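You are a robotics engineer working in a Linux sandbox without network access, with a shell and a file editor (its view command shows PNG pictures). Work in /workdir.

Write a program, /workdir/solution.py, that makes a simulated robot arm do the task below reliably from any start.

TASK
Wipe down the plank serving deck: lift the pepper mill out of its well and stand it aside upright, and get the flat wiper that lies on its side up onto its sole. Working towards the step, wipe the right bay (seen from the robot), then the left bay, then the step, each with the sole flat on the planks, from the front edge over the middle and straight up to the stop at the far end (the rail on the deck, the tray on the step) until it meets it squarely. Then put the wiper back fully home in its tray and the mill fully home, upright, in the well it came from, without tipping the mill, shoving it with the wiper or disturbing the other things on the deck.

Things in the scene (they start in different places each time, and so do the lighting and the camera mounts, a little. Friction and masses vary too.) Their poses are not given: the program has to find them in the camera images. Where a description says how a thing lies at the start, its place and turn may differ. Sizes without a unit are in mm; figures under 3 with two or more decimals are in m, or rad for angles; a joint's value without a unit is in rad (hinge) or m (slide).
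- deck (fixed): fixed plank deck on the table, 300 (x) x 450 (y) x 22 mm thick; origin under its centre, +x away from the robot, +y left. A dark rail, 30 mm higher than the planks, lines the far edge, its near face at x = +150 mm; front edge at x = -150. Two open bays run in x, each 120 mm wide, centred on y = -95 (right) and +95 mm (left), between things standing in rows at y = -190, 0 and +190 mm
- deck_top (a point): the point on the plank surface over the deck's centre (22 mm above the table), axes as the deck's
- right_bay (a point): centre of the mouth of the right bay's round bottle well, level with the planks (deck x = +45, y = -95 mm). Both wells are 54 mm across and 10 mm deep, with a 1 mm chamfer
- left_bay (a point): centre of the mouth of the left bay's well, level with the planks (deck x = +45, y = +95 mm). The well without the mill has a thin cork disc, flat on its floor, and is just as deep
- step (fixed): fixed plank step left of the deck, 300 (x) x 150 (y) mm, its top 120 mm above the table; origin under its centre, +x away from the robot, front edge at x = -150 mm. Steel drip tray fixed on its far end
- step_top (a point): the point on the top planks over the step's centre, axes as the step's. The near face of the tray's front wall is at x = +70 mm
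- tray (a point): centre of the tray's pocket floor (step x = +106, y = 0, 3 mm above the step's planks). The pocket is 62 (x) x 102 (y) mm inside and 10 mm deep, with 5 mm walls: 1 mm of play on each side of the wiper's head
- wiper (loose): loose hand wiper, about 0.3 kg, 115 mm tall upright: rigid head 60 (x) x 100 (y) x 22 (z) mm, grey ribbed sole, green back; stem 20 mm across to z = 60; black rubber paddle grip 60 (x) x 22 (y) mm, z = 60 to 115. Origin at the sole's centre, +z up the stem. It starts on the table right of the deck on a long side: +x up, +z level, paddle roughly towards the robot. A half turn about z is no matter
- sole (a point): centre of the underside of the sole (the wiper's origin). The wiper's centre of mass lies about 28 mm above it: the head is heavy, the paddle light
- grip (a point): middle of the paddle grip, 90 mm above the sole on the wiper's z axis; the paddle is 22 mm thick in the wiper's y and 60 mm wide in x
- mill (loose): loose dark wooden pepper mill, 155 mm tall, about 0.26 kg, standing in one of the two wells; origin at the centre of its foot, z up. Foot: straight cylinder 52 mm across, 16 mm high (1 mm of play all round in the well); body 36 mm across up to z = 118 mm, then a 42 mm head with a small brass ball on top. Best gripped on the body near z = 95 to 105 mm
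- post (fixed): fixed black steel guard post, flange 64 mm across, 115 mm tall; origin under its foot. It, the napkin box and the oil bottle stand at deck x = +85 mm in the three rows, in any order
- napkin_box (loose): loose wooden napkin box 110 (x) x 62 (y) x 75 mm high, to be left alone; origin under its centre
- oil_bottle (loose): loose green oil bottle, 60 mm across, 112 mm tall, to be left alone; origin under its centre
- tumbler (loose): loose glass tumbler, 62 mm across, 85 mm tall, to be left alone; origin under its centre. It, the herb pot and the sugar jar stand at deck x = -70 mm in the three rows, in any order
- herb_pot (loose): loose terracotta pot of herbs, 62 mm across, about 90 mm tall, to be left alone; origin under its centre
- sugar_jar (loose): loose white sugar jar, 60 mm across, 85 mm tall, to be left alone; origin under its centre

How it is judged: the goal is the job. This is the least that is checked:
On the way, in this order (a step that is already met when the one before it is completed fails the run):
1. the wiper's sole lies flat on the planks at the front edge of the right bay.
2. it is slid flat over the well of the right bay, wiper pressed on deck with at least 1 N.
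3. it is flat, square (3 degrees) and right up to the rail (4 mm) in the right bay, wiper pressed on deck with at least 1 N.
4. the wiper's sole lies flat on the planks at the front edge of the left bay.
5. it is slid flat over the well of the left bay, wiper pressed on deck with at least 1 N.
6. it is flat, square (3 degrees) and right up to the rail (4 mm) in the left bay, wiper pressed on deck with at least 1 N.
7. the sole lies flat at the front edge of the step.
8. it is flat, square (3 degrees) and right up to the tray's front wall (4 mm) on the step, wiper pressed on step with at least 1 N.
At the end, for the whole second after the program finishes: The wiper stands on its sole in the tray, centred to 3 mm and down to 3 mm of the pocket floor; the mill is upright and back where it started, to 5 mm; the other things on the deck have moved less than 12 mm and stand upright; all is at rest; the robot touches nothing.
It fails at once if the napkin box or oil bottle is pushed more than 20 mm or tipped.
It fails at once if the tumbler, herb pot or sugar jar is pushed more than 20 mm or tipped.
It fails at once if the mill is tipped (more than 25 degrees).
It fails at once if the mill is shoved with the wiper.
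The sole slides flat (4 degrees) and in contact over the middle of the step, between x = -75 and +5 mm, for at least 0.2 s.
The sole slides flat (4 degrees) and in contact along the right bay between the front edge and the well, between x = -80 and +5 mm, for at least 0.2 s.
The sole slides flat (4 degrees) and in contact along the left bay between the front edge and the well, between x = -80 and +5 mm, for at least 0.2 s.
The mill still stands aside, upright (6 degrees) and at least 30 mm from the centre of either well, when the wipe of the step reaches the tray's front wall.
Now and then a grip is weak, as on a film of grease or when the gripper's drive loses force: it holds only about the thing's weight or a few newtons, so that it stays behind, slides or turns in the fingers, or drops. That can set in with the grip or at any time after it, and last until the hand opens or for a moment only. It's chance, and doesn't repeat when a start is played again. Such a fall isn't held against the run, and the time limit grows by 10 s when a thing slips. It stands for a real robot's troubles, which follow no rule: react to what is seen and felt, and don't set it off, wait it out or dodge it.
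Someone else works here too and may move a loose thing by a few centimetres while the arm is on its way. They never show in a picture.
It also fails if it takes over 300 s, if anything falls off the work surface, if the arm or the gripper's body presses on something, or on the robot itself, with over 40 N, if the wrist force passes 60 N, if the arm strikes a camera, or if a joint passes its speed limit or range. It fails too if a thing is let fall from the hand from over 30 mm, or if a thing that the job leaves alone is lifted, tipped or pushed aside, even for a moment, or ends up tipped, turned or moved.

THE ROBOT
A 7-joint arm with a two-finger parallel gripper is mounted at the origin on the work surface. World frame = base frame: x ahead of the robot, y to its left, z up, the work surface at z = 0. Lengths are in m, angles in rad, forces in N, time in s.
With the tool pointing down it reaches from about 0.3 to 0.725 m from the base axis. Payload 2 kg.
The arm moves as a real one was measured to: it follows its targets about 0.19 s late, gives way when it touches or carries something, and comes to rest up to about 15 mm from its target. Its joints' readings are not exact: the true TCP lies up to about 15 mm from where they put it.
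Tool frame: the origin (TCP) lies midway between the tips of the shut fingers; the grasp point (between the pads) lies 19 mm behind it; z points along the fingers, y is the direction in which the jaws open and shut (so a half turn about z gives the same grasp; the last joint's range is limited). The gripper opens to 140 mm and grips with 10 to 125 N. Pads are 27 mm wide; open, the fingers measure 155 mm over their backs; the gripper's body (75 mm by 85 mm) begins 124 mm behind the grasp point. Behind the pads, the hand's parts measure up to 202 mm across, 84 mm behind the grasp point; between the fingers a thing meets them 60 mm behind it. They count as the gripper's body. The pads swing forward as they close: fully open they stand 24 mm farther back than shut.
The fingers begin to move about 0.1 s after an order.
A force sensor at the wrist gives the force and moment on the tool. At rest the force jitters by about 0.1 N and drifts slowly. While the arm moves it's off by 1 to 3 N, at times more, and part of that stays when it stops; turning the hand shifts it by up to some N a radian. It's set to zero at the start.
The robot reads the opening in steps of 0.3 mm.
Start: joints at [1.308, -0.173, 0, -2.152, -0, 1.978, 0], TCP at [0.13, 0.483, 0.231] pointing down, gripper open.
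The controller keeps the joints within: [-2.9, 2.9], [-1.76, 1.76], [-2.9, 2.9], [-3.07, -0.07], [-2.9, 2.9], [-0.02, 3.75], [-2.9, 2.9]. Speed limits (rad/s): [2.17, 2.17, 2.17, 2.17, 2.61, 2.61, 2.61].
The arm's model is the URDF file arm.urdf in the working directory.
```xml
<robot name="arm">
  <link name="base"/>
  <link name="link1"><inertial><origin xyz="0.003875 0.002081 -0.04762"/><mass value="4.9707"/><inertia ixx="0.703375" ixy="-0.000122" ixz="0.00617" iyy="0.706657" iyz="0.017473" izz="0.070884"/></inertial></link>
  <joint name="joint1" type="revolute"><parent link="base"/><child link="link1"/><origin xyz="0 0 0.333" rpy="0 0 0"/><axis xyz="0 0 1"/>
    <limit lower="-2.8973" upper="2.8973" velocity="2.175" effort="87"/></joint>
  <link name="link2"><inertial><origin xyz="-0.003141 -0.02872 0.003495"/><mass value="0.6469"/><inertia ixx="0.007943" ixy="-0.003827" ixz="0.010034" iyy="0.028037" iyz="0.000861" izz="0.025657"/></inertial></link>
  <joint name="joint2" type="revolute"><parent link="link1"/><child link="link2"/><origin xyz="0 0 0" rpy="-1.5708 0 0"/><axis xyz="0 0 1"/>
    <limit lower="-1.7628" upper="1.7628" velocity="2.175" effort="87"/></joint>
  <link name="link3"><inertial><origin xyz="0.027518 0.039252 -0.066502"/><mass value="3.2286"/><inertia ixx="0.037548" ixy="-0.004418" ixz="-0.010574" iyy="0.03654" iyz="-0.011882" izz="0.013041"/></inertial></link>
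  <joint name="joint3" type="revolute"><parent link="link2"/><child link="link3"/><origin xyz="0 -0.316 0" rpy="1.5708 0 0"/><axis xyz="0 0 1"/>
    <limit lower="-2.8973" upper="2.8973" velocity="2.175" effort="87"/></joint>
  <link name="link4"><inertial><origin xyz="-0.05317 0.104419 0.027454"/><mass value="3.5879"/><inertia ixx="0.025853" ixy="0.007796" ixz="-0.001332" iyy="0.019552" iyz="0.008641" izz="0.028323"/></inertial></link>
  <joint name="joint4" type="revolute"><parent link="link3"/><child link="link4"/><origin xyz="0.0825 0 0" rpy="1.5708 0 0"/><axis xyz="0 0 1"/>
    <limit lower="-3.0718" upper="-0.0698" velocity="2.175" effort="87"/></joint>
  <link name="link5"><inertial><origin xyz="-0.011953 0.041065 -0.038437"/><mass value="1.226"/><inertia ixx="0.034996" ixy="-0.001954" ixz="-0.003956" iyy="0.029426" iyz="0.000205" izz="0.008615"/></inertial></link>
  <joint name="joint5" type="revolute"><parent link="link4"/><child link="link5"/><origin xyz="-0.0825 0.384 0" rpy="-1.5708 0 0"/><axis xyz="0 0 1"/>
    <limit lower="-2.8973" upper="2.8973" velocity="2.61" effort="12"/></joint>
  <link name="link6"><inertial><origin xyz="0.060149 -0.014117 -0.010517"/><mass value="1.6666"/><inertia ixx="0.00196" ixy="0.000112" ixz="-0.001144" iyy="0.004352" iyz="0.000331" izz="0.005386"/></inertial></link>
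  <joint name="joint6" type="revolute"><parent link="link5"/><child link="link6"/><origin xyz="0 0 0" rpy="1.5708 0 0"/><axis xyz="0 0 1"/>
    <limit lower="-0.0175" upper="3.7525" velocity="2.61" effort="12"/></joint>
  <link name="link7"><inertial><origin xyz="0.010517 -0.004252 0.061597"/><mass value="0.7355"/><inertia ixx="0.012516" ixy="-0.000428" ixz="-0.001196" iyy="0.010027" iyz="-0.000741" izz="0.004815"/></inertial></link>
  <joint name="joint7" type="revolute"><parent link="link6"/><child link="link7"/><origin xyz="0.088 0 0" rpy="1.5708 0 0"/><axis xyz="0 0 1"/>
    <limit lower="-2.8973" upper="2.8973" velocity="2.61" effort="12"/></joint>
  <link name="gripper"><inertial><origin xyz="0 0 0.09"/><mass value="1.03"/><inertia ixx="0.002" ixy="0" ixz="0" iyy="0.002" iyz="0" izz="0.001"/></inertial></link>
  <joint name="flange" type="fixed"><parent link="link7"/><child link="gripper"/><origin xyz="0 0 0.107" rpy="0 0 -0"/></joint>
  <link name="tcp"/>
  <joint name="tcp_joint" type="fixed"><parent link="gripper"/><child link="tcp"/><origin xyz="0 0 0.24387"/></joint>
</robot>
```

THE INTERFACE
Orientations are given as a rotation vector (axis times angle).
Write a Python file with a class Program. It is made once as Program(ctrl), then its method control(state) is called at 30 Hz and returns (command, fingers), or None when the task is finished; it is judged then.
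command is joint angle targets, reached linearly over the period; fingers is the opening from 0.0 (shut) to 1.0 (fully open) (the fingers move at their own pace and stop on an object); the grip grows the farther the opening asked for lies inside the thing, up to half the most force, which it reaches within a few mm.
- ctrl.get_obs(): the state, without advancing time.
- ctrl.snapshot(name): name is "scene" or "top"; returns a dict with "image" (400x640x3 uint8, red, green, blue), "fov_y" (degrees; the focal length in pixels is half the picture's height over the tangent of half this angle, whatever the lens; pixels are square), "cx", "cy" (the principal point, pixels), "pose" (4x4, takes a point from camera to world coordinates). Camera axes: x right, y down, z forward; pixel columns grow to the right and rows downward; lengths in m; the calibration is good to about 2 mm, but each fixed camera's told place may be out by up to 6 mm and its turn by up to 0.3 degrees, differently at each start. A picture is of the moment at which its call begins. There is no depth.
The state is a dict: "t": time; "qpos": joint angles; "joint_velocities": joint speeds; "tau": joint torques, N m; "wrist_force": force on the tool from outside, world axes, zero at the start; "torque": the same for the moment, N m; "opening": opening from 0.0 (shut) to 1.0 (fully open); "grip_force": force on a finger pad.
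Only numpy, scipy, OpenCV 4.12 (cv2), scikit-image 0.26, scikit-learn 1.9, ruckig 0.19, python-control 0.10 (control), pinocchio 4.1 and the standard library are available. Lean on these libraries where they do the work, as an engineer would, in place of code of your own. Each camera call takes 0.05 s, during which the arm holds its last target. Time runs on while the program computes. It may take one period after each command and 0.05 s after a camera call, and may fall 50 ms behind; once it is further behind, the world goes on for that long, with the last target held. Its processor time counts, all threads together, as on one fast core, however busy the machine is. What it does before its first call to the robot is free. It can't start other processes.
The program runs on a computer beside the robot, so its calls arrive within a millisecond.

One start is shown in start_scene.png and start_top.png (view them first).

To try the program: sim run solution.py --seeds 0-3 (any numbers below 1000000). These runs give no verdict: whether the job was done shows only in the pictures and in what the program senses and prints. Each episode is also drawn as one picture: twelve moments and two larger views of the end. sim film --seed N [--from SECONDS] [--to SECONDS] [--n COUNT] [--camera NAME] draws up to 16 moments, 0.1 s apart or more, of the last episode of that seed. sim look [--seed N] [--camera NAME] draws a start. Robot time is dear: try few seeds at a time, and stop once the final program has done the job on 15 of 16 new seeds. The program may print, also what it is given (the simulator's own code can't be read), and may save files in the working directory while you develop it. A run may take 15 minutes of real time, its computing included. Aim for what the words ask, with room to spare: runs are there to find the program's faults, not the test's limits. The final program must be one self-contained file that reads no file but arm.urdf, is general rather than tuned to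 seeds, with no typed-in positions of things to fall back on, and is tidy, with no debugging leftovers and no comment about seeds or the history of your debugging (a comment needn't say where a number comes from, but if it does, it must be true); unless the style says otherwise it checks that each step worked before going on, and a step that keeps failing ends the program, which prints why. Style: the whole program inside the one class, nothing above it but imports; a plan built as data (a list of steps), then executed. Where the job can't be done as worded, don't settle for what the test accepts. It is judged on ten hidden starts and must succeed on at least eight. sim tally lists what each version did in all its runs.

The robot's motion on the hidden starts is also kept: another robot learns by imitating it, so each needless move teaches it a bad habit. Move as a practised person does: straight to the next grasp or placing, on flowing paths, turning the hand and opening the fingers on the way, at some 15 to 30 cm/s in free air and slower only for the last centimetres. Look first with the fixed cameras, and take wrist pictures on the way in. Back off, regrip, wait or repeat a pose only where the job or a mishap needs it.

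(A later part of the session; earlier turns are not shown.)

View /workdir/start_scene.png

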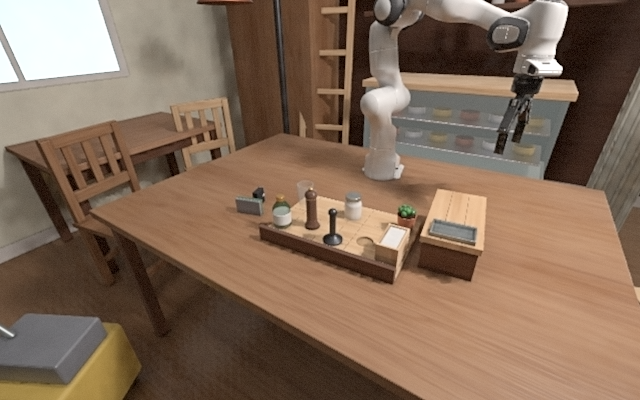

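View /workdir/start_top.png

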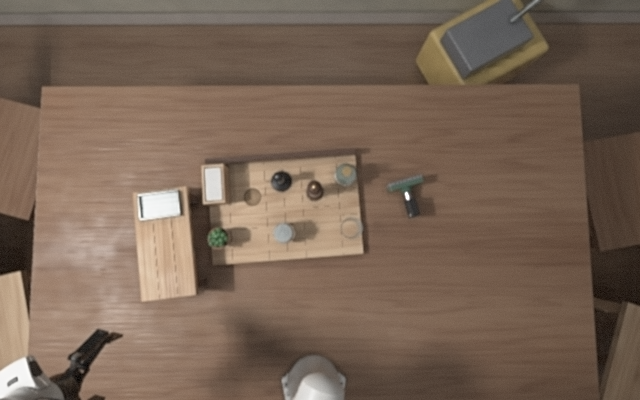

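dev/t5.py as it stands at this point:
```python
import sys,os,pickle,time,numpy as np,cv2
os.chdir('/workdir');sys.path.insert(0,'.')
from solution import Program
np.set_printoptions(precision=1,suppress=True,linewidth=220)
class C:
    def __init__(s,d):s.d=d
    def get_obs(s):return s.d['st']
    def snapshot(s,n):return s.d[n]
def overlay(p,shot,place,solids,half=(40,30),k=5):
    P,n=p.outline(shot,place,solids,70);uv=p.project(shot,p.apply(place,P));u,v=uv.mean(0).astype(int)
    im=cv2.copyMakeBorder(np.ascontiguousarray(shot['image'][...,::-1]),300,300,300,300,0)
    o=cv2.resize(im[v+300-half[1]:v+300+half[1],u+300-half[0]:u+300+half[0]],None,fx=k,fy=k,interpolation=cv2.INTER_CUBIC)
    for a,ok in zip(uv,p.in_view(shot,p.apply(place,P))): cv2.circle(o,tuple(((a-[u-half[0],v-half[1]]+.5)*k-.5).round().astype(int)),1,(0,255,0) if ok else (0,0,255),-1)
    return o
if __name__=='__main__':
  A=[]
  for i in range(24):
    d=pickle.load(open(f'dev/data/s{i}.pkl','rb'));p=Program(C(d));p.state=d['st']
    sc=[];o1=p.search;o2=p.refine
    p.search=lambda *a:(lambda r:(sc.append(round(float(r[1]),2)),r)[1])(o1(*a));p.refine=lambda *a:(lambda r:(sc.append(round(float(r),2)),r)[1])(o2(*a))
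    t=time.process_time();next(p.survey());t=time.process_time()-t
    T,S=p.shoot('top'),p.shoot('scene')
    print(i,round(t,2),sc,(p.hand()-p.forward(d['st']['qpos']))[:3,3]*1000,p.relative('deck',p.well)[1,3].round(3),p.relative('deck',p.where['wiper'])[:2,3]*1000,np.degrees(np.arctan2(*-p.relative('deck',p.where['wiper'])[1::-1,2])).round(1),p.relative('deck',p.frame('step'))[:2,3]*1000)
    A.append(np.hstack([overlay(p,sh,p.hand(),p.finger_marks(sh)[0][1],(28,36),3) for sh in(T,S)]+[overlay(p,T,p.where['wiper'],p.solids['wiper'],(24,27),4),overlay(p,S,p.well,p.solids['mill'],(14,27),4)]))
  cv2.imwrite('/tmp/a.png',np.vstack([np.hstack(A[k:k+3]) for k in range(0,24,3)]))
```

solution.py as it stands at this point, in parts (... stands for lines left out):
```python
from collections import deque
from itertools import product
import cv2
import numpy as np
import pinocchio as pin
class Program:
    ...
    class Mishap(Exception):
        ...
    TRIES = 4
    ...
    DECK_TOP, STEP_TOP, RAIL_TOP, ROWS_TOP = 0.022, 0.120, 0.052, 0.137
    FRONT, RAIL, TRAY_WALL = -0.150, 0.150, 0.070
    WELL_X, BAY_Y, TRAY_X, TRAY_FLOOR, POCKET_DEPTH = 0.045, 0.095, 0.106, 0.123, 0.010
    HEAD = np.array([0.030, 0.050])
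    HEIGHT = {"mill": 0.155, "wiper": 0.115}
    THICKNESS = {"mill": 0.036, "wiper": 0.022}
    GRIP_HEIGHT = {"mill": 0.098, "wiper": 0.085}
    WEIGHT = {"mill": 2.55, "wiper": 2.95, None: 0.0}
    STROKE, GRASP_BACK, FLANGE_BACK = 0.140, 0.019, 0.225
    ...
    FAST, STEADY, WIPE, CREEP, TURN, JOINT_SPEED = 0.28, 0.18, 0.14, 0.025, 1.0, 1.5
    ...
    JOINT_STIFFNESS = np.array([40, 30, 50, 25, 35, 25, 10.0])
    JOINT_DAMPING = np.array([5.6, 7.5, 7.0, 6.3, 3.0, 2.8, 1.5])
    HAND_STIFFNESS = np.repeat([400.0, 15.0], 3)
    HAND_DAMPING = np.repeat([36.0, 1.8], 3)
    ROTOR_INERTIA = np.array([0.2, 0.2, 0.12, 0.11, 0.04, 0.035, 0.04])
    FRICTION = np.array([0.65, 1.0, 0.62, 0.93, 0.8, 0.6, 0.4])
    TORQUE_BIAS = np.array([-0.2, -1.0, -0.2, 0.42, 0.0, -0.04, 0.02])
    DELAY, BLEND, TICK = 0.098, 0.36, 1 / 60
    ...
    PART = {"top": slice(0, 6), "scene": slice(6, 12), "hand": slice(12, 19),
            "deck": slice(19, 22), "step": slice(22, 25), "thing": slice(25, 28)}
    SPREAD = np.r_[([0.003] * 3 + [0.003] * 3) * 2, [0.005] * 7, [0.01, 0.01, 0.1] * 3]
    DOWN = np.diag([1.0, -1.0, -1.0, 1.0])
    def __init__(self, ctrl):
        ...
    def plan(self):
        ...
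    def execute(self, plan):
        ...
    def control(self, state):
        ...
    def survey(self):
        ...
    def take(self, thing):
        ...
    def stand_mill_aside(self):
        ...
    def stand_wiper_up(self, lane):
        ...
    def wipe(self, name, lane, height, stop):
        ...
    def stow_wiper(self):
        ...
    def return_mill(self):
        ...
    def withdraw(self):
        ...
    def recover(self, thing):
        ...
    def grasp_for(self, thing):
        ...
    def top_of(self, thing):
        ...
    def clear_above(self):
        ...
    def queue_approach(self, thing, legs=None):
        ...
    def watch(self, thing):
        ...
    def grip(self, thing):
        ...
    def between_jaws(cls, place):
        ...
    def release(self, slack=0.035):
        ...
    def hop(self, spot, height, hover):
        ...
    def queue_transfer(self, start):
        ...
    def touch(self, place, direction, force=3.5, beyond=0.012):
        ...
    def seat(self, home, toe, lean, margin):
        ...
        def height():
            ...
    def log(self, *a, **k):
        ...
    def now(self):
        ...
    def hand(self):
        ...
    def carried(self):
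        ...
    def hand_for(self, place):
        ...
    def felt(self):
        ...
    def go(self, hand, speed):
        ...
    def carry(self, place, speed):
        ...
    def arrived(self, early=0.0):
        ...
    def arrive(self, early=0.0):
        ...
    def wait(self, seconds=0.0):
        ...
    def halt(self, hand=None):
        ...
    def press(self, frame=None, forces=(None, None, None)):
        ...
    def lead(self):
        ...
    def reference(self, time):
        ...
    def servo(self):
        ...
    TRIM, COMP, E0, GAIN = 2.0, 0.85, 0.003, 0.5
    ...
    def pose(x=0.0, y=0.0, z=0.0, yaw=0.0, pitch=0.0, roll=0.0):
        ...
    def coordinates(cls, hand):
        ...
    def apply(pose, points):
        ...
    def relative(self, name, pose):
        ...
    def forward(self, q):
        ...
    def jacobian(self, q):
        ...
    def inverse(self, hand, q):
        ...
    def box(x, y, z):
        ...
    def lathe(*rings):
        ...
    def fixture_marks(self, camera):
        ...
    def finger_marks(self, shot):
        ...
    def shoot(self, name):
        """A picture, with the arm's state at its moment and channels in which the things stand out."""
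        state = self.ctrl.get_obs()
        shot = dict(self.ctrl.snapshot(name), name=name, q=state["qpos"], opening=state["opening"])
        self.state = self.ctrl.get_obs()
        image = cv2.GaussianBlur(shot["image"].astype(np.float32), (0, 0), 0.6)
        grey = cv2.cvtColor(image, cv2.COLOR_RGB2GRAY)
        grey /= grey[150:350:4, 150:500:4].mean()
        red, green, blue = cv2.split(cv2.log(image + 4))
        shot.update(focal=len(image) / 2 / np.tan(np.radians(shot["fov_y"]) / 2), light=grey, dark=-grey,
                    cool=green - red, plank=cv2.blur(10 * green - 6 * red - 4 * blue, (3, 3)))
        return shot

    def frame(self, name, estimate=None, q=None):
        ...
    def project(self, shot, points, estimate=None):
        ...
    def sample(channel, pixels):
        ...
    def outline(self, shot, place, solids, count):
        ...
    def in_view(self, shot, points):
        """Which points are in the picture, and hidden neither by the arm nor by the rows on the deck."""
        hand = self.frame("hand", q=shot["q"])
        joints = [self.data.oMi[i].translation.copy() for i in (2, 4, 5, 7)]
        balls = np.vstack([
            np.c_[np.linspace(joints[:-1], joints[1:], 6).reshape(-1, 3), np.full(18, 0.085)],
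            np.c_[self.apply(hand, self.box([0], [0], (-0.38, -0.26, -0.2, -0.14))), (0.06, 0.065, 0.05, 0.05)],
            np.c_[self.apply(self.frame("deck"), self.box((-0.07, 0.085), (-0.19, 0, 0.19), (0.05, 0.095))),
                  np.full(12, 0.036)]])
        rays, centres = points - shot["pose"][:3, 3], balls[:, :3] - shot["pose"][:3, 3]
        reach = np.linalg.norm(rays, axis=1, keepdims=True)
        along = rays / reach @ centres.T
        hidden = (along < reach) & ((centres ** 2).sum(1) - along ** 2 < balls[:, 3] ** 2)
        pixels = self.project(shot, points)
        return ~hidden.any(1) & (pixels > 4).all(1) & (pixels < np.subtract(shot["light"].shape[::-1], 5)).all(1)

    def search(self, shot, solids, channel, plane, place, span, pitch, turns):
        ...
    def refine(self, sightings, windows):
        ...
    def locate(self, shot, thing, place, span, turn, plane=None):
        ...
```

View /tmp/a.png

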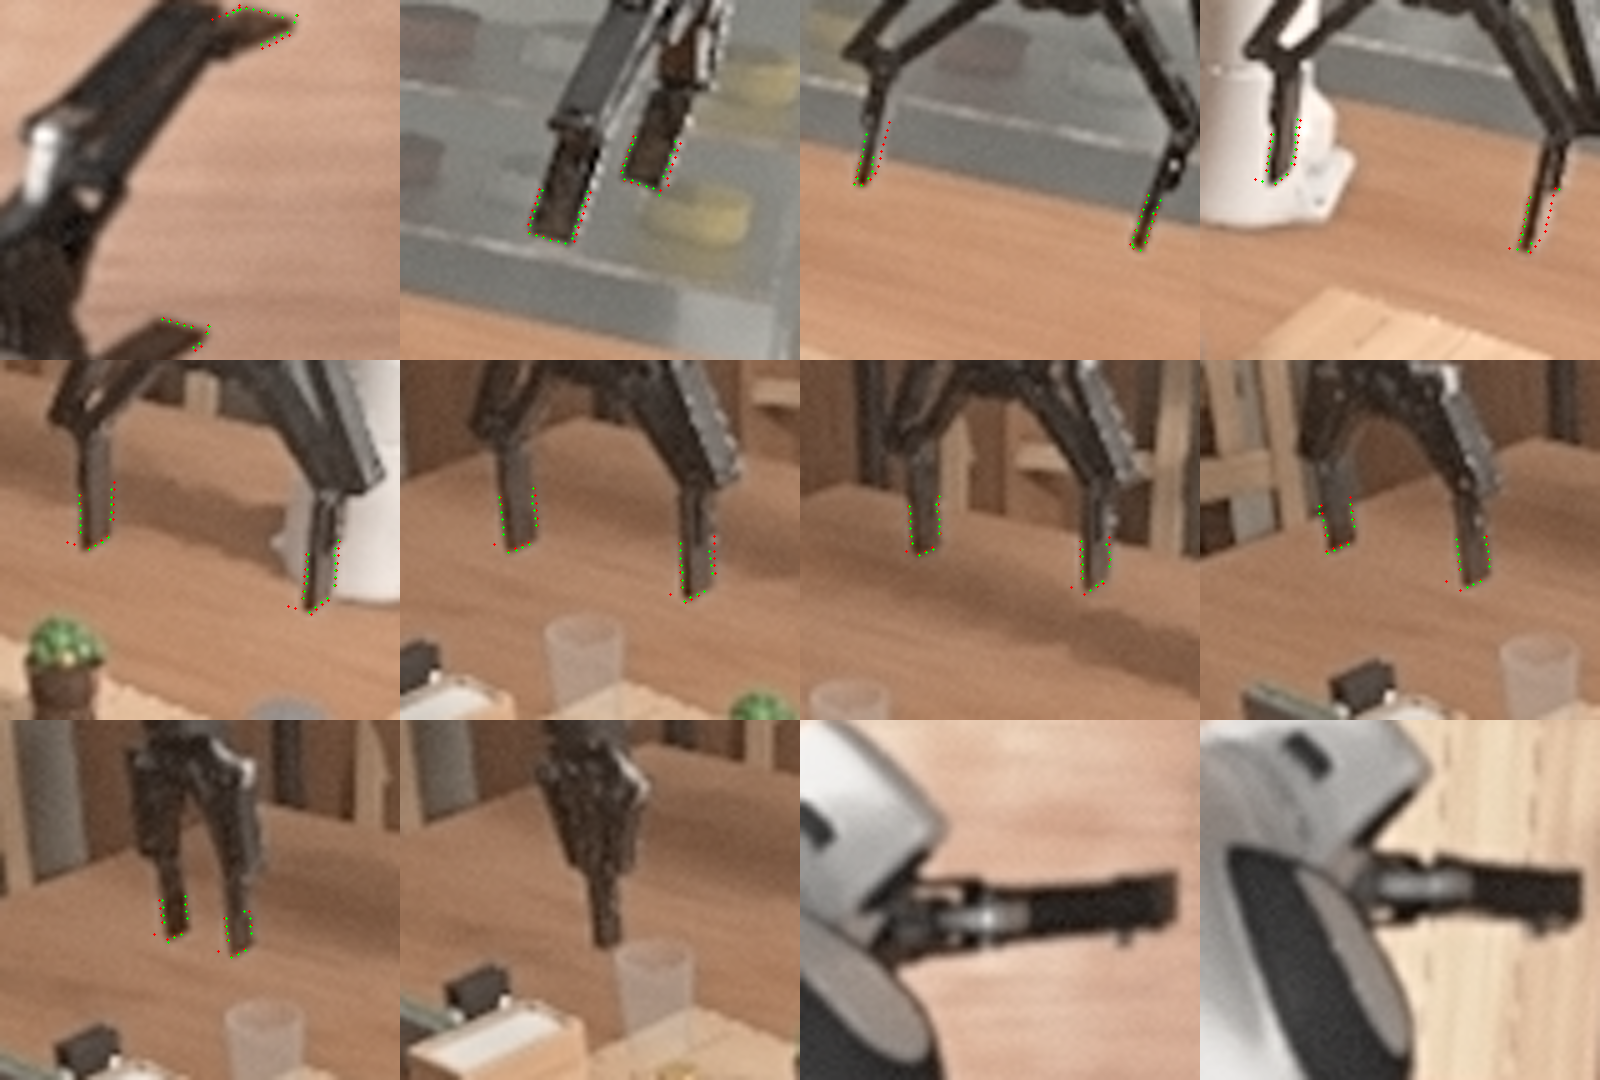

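```bash
cd /workdir; sed -i 's/cool=green - red/cool=2.5 * (green - red)/' solution.py; python dev/t5.py
```

View /tmp/a.png

```text
0 0.28 [0.92, 0.97, 0.96, 0.86, 0.89, 0.5] [-4.9 -0.6 -4.4] 0.095 [  39.4 -356.7] -6.1 [-64.8 319.3]
1 0.28 [0.84, 0.91, 0.88, 0.87, 0.85, 0.67] [-3.  -1.7 -4.2] 0.095 [  70.5 -344. ] 1.0 [-40.1 328.3]
2 0.27 [0.86, 0.83, 0.89, 0.82, 0.85, 0.51] [-3.3 -1.7 -4.7] -0.095 [  72.7 -354. ] 4.6 [-50.2 325.3]
3 0.28 [0.84, 0.9, 0.91, 0.74, 0.85, 0.62] [-3.7 -3.  -6.2] 0.095 [  58.9 -355.4] -1.5 [-75.6 321.9]
4 0.28 [0.87, 0.88, 0.94, 0.91, 0.87, 0.67] [-2.8 -2.2 -5. ] -0.095 [  86.3 -366.2] 10.5 [-77.6 319.8]
5 0.27 [0.88, 0.87, 0.86, 0.8, 0.83, 0.52] [-3.9 -1.7 -3.7] -0.095 [  71.2 -355.4] 0.3 [-51.1 320.2]
6 0.27 [0.8, 0.75, 0.76, 0.86, 0.73, 0.61] [-4.9 -2.8 -5.2] 0.095 [  98.6 -373.9] 4.2 [-31.  324.8]
7 0.26 [0.88, 0.97, 0.88, 0.75, 0.83, 0.72] [-5.3 -2.4 -5.2] -0.095 [  62.5 -379.2] -4.1 [-65.5 327.8]
8 0.29 [0.85, 0.81, 0.92, 0.88, 0.85, 0.62] [-3.2 -1.1 -4.2] 0.095 [  47.8 -341.2] -2.7 [-45.  328.3]
9 0.27 [0.87, 0.87, 0.89, 0.77, 0.82, 0.71] [-3.  -2.2 -5. ] 0.095 [  68.6 -350.2] -6.8 [-35.8 321.5]
10 0.31 [0.87, 0.91, 0.92, 0.86, 0.81, 0.7] [-3.9 -1.5 -4.7] 0.095 [  44.2 -369. ] 8.5 [-54.6 316.6]
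11 0.3 [0.8, 0.92, 0.91, 0.8, 0.89, 0.52] [-6.2 -2.3 -5. ] 0.095 [  80.4 -370.6] 1.9 [-73.  329.8]
12 0.29 [0.85, 0.92, 0.93, 0.87, 0.91, 0.72] [-5.4 -0.9 -4.8] 0.095 [  39.  -341.5] 9.0 [-62.6 317.9]
13 0.28 [0.86, 0.88, 0.9, 0.88, 0.81, 0.65] [-5.4 -1.1 -5. ] -0.095 [  82.2 -369.2] 20.1 [-77.2 329.7]
14 0.28 [0.9, 0.92, 0.92, 0.96, 0.82, 0.59] [-6.4 -0.9 -4.1] 0.095 [  84.6 -376.3] 14.3 [-48.3 322.9]
15 0.29 [0.95, 0.98, 0.94, 0.92, 0.88, 0.63] [-5.2 -1.3 -3.7] -0.095 [  93.  -347.2] 11.4 [-50.2 316.3]
16 0.3 [0.87, 0.88, 0.93, 0.91, 0.82, 0.58] [-5.9 -0.7 -4.2] -0.095 [  49.2 -377.8] 9.1 [-52.3 316.9]
17 0.3 [0.81, 0.8, 0.88, 0.93, 0.75, 0.64] [-5.4 -0.8 -3.8] 0.095 [  72.2 -370.3] 7.2 [-69.6 319.6]
18 0.28 [0.87, 0.94, 0.87, 0.93, 0.84, 0.61] [-3.9 -0.9 -4.4] 0.095 [  88.1 -373.9] 15.5 [-32.  322.4]
19 0.28 [0.91, 0.92, 0.88, 0.88, 0.72, 0.57] [-5.8 -2.6 -5.6] -0.095 [  86.7 -372.6] -0.5 [-60.  317.2]
20 0.27 [0.84, 0.81, 0.87, 0.87, 0.84, 0.56] [-4.3 -1.4 -4.5] -0.095 [  62.6 -346. ] 1.4 [-63.9 324.5]
21 0.25 [0.79, 0.78, 0.85, 0.91, 0.83, 0.64] [-4.6 -1.1 -5. ] -0.095 [  49.9 -373.5] -1.1 [-48.8 329.8]
22 0.24 [0.94, 0.96, 0.76, 0.91, 0.77, 0.62] [-6.  -1.3 -4.3] 0.095 [  65.5 -381.8] 8.6 [-57.5 329.3]
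23 0.24 [0.87, 0.9, 0.88, 0.94, 0.82, 0.56] [-5.1 -1.6 -4.3] 0.095 [  48.5 -361.1] 8.0 [-48.1 328.4]
```

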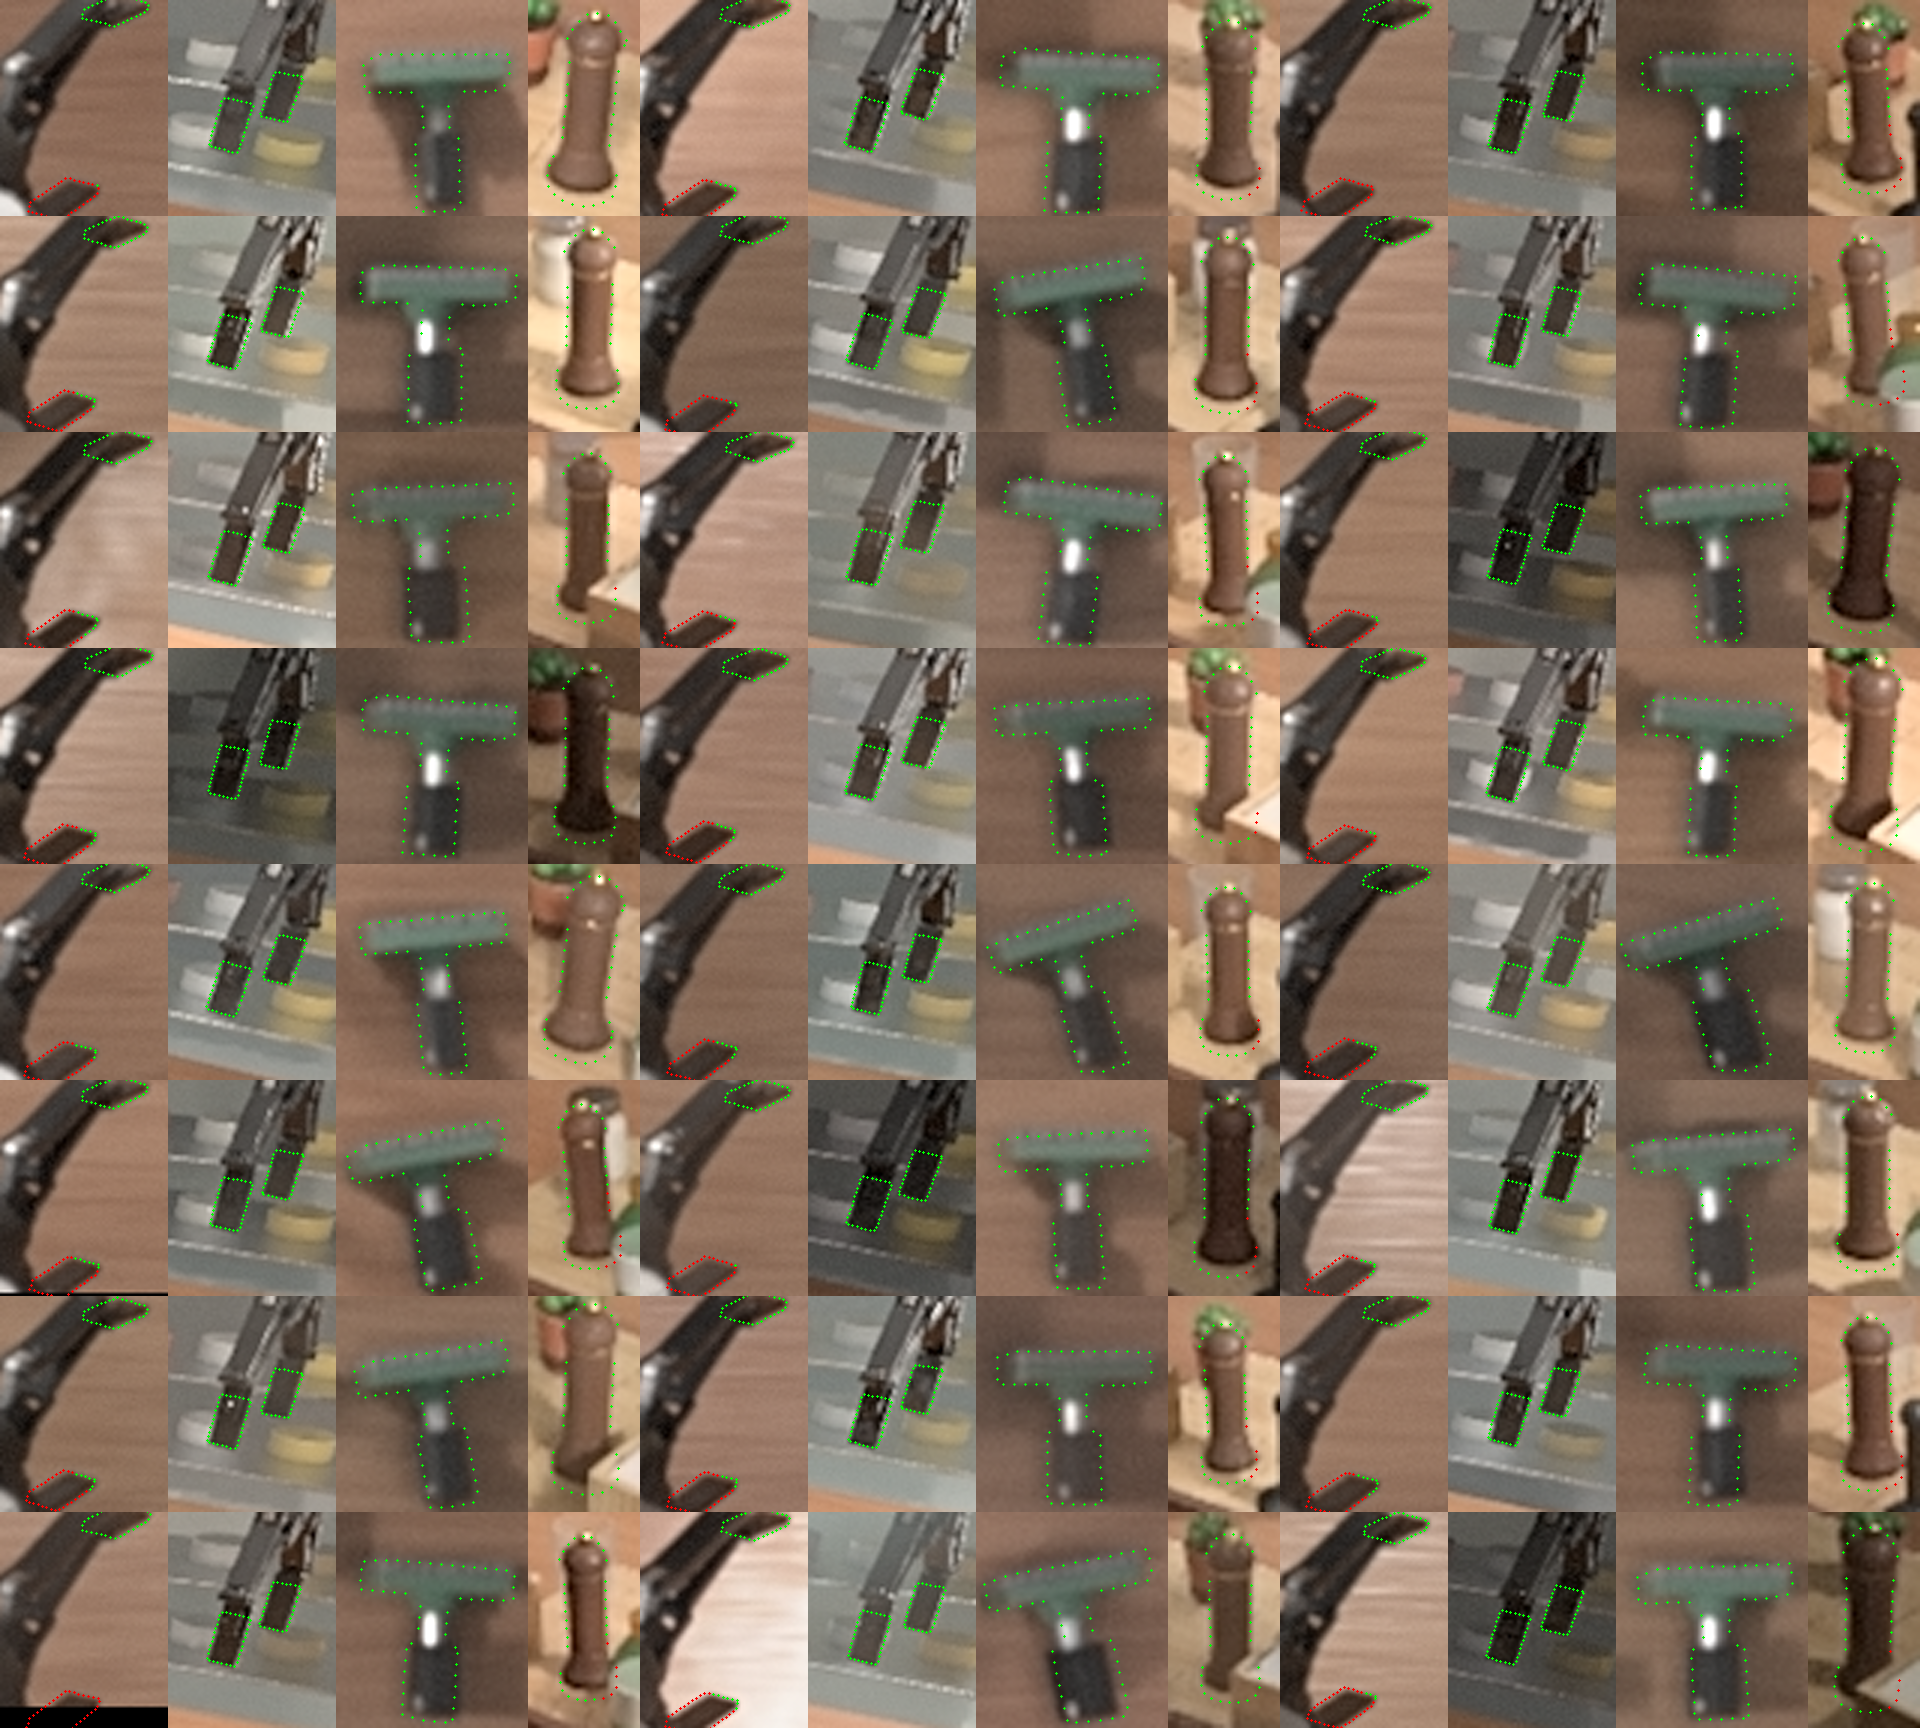

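```bash
cd /workdir; sed -i 's/np.full(18, 0.085)/np.full(18, 0.07)/' solution.py; cat > dev/lsim.py <<'E'
import sys,os,pickle,time,numpy as np,pinocchio as pin
os.environ['OMP_NUM_THREADS']='1'
os.chdir('/workdir');sys.path.insert(0,'.')
from solution import Program
from multiprocessing import Pool
np.set_printoptions(precision=2,suppress=True,linewidth=220)
def run(a):
    i,over,fs=a
    d=pickle.load(open(f'dev/data/s{i}.pkl','rb'))
    class C:
        def get_obs(s):return st
        def snapshot(s,n):return d[n]
    class P(Program):
        def watch(s,*a):pass
        def check_in_hand(s,*a,**k):pass
        def seat(s,home,*a):
            s.carry(s.pose(z=.01)@home,.14);yield from s.touch(home,(0,0,-1))
    for k,v in over.items():setattr(P,k,v)
    st=d['st'];p=P(C());M=p.model;D=M.createData()
    q=st['qpos'].copy();v=np.zeros(7);t=0;h=1/300;cmds=[q.copy()]*21;last=q.copy();op=1.;F=np.zeros(3);log=[];rng=np.random.default_rng(i);lam=np.zeros(7);nz=np.zeros(3)
    fc=P.FRICTION*fs*rng.uniform(.9,1.1,7);bias=P.TORQUE_BIAS*rng.uniform(.7,1.3,7)
    while t<70:
        nz=.7*nz+rng.normal(0,.2+.3*min(1,np.abs(v).max()*3),3)*.7
        st=dict(t=t,qpos=q+rng.normal(0,1e-5,7),joint_velocities=v.copy(),wrist_force=F+nz,torque=np.zeros(3),opening=op,grip_force=60.*(p.width<.03 and op*.14<.037))
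        r=p.control(st)
        if r is None:break
        ref=p.forward(p.reference(t));act=p.forward(q)
        log.append((t,*(act-ref)[:3,3],*pin.log3(act[:3,:3]@ref[:3,:3].T),*q,*v,*F,p.feeling,*r[0]))
        w=r[1];w=max(w,(.036 if w>.15 else .022)/.14);op+=np.clip(w-op,-.06,.06)
        for k in range(10):
            cmds.append(last+(r[0]-last)*(k+1)/10);qd=cmds[-20];cmds.pop(0)
            J=p.jacobian(q);T=p.forward(q);Jf=J.copy();Jf[:3]+=pin.skew(.225*T[:3,2])@J[3:]
            K=np.diag(P.JOINT_STIFFNESS)+Jf.T*P.HAND_STIFFNESS@Jf;Dm=np.diag(P.JOINT_DAMPING)+Jf.T*P.HAND_DAMPING@Jf
            F=np.zeros(3)
            if p.held:
                if 'ih' not in over or over['ih'][0] is not p.in_hand: over['ih']=(p.in_hand,p.in_hand.copy())
                c=p.forward(q+p.estimate[12:19])@over['ih'][1];dk=p.relative('deck',c)[:3,3];sp=p.relative('step',c)[:3,3];vv=J[:3]@v
                hh=0 if c[2,2]>.7 else .03
                if abs(dk[0])<.16 and abs(dk[1])<.225:hh=.012 if p.held=='mill' else .022
                if abs(sp[0])<.16 and abs(sp[1])<.08:hh=.123 if sp[0]>.09 else .12
                N=max(0,(hh-c[2,3])*2e4-60*vv[2]*(hh>c[2,3]));F[2]=N-p.WEIGHT[p.held];F[:2]=-.5*N*np.tanh(vv[:2]/.01)
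                if p.held=='wiper' and c[2,3]<hh+.01 and hh>.02 and c[2,2]>.7:
                    pen=dk[0]-.12 if hh==.022 else (sp[0]-.04 if sp[0]<.06 else 0)
                    F-=max(0,pen*2e4)*p.frame('deck')[:3,0]
            Mm=pin.crba(M,D,q);Mm=np.triu(Mm)+np.triu(Mm,1).T
            tau=K@(qd-q)-Dm@v-bias+J[:3].T@F-pin.nonLinearEffects(M,D,q,v)
            A=np.linalg.inv(Mm+h*Dm)*h;vn=v+A@(tau+lam)
            for _ in range(2):
                for j in range(7):
                    n=np.clip(lam[j]-vn[j]/A[j,j],-fc[j],fc[j]);vn=vn+A[:,j]*(n-lam[j]);lam[j]=n
            v=vn;q=q+v*h;t+=h
        last=r[0]
    return np.array(log)
def summ(L):
    fr=L[:,24-1]==0;e=np.linalg.norm(L[fr,1:4],axis=1)*1000;r=np.degrees(np.linalg.norm(L[:,4:7],axis=1))
    return f'T {L[-1,0]:.1f} e50 {np.median(e):.2f} e90 {np.percentile(e,90):.2f} max {e.max():.1f} r50 {np.median(r):.2f} rmax {r.max():.2f} F {np.abs(L[:,21:24]).max():.1f}'
if __name__=='__main__':
    if sys.argv[1]=='all':
        for i,L in enumerate(Pool(4).map(run,[(i,{},1.) for i in range(24)])):
            print(i,f'{L[-1,0]:.1f}',L[:,7:14].min(0),L[:,7:14].max(0),np.abs(L[:,14:21]).max(0),(np.linalg.norm(L[:,1:4],axis=1).max()*1000).round(1))
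    else:
        import matplotlib;matplotlib.use('Agg');import matplotlib.pyplot as plt
        L=run((int(sys.argv[1]),{},1.));fig,ax=plt.subplots(6,1,figsize=(20,16))
        for a,c in zip(ax,(L[:,1:4]*1000,np.degrees(L[:,4:7]),L[:,7:14],L[:,14:21],L[:,21:24],L[:,25:]-L[:,7:14])):a.plot(L[:,0],c);a.grid()
        plt.tight_layout();plt.savefig('/tmp/a.png',dpi=80)
E
export OMP_NUM_THREADS=1; time python dev/lsim.py 3
```

View /tmp/a.png

```text
9.8 s, get the wiper onto its sole: the fingers closed to 33 mm
9.8 s, get the wiper onto its sole: no recovery
9.8 s, get the wiper onto its sole: no recovery
9.8 s, get the wiper onto its sole: no recovery
Stopped: could not get the wiper onto its sole.

real	0m1.756s
user	0m1.620s
sys	0m0.112s
```

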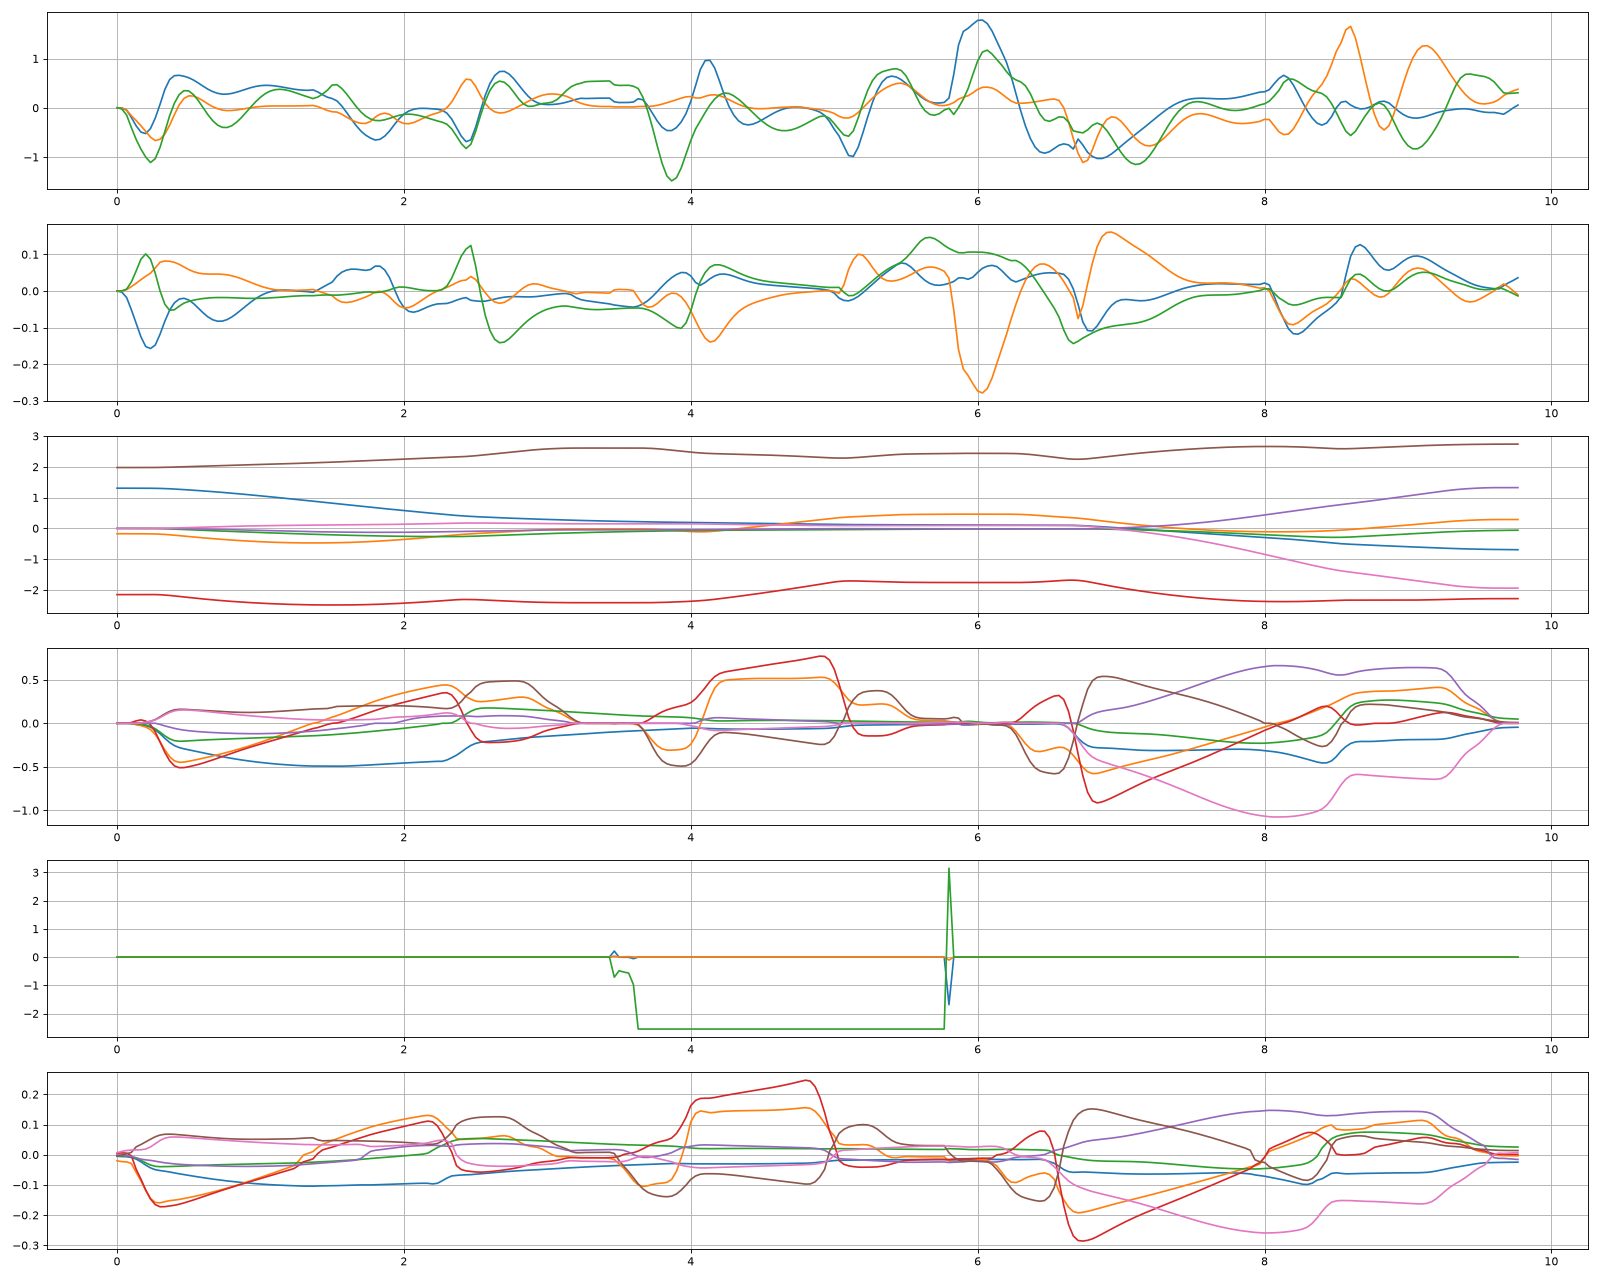

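```bash
cd /workdir; sed -i 's/grip_force=60.\*(p.width<.03 and op\*.14<.037)/grip_force=60.*(p.width<.03 and op*.14<p.width+.0125)/' dev/lsim.py; export OMP_NUM_THREADS=1; python dev/lsim.py 3; python dev/lsim.py all
```

View /tmp/a.png

```text
Done after 37.0 s.
Done after 37.7 s.
Done after 37.0 s.
Done after 36.8 s.
Done after 37.4 s.
Done after 37.1 s.
Done after 37.3 s.
Done after 37.5 s.
Done after 37.8 s.
Done after 36.9 s.
Done after 37.4 s.
Done after 37.1 s.
Done after 37.2 s.
Done after 37.0 s.
Done after 37.0 s.
Done after 36.9 s.
Done after 36.4 s.
Done after 37.6 s.
Done after 37.0 s.
Done after 36.8 s.
Done after 37.5 s.
Done after 36.8 s.
Done after 37.5 s.
Done after 37.9 s.
Done after 37.5 s.
0 36.9 [-0.48 -0.55 -0.77 -2.81 -0.24  1.24 -2.12] [ 1.31  0.63  0.24 -1.42  1.74  2.98  0.87] [0.8  1.07 0.59 1.24 1.5  1.32 1.42] 6.6
1 36.9 [-0.71 -0.51 -0.3  -2.78 -0.26  1.19 -1.96] [ 1.31  0.72  0.24 -1.4   1.39  2.77  0.72] [0.5  1.1  0.43 1.34 1.5  1.21 1.43] 7.7
2 37.6 [-0.61 -0.58 -0.33 -2.76 -0.22  1.15 -1.98] [ 1.31  0.76  0.22 -1.23  1.43  2.8   0.92] [0.52 1.14 0.42 1.43 1.5  1.26 1.47] 6.5
3 37.0 [-0.71 -0.54 -0.29 -2.8  -0.3   1.21 -1.94] [ 1.31  0.7   0.28 -1.49  1.33  2.74  0.73] [0.49 1.09 0.43 1.31 1.5  1.19 1.4 ] 7.1
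4 37.5 [-0.58 -0.55 -0.3  -2.79 -0.22  1.21 -2.02] [ 1.31  0.68  0.22 -1.32  1.38  2.76  1.  ] [0.51 1.1  0.42 1.31 1.5  1.21 1.51] 6.5
5 37.7 [-0.73 -0.62 -0.36 -2.73 -0.23  1.08 -1.86] [ 1.31  0.86  0.23 -1.22  1.32  2.81  0.78] [0.53 1.16 0.42 1.52 1.5  1.31 1.44] 7.9
6 36.8 [-0.9  -0.7  -0.3  -2.89 -0.37  1.33 -1.94] [ 1.31  0.55  0.28 -1.71  1.12  2.65  0.61] [0.58 1.02 0.44 1.1  1.51 1.06 1.42] 6.6
7 37.5 [-0.8  -0.71 -0.43 -2.89 -0.29  1.33 -2.11] [ 1.31  0.51  0.26 -1.53  1.58  2.83  0.85] [0.57 1.07 0.49 1.11 1.5  1.19 1.41] 7.1
8 36.8 [-0.55 -0.64 -1.13 -2.86 -0.24  1.3  -2.16] [ 1.31  0.55  0.24 -1.38  1.68  3.01  0.81] [1.2  1.06 0.98 1.14 1.5  1.28 1.44] 7.6
9 36.4 [-0.65 -0.7  -0.48 -2.9  -0.33  1.32 -2.04] [ 1.31  0.53  0.27 -1.67  1.5   2.79  0.69] [0.58 1.04 0.46 1.1  1.5  1.14 1.36] 7.1
10 36.8 [-0.86 -0.6  -0.41 -2.84 -0.32  1.26 -2.06] [ 1.31  0.61  0.25 -1.58  1.2   2.63  0.7 ] [0.54 1.05 0.44 1.2  1.5  1.12 1.51] 6.6
11 37.3 [-0.54 -0.51 -0.51 -2.79 -0.19  1.21 -2.06] [ 1.31  0.69  0.22 -1.13  1.68  2.91  1.05] [0.44 1.09 0.52 1.31 1.5  1.35 1.46] 6.5
12 36.8 [-0.56 -0.68 -1.49 -2.93 -0.18  1.32 -1.65] [ 1.31  0.54  0.23 -1.2   0.82  3.27  1.06] [1.49 1.06 1.51 1.22 1.33 1.31 1.49] 7.4
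13 37.4 [-0.7  -0.6  -0.32 -2.84 -0.25  1.28 -2.11] [ 1.31  0.59  0.23 -1.36  1.2   2.65  1.03] [0.53 1.06 0.43 1.19 1.41 1.11 1.51] 6.9
14 36.8 [-0.95 -0.7  -0.31 -2.9  -0.39  1.32 -1.98] [ 1.31  0.58  0.28 -1.71  0.9   2.65  0.49] [0.62 1.   0.42 1.11 1.45 1.08 1.46] 7.8
15 37.4 [-0.84 -0.68 -0.4  -2.79 -0.29  1.19 -1.9 ] [ 1.31  0.73  0.24 -1.44  1.06  2.59  0.6 ] [0.55 1.1  0.42 1.35 1.5  1.21 1.51] 7.2
16 37.6 [-0.7  -0.54 -0.4  -2.8  -0.2   1.23 -2.12] [ 1.31  0.66  0.22 -1.06  1.5   2.81  0.99] [0.52 1.09 0.5  1.28 1.5  1.23 1.51] 6.5
17 37.0 [-0.88 -0.6  -0.28 -2.84 -0.33  1.26 -1.96] [ 1.31  0.64  0.27 -1.6   1.12  2.64  0.65] [0.57 1.05 0.44 1.21 1.5  1.13 1.48] 6.2
18 37.0 [-0.67 -0.52 -0.33 -2.8  -0.24  1.21 -2.02] [ 1.31  0.68  0.22 -1.08  1.25  2.68  0.88] [0.51 1.09 0.43 1.31 1.49 1.18 1.51] 6.3
19 37.3 [-0.8  -0.77 -0.42 -2.9  -0.35  1.34 -2.  ] [ 1.31  0.52  0.27 -1.75  1.3   2.7   0.65] [0.59 1.04 0.46 1.09 1.5  1.05 1.39] 6.7
20 37.9 [-0.56 -0.55 -0.33 -2.73 -0.2   1.09 -1.96] [ 1.31  0.84  0.21 -1.23  1.52  2.86  0.87] [0.51 1.16 0.41 1.52 1.5  1.31 1.45] 8.2
21 37.5 [-0.9  -0.73 -0.57 -2.91 -0.27  1.35 -2.17] [ 1.31  0.47  0.25 -1.47  1.56  2.83  0.95] [0.58 1.1  0.55 1.07 1.5  1.16 1.46] 7.2
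22 37.1 [-0.97 -0.65 -0.32 -2.86 -0.37  1.27 -1.93] [ 1.31  0.65  0.27 -1.58  0.96  2.64  0.48] [0.57 1.03 0.44 1.19 1.5  1.13 1.49] 7.3
23 37.2 [-0.8  -0.45 -0.26 -2.75 -0.26  1.12 -1.95] [ 1.31  0.81  0.24 -1.29  1.2   2.66  0.78] [0.5  1.15 0.42 1.5  1.5  1.29 1.5 ] 6.8
```

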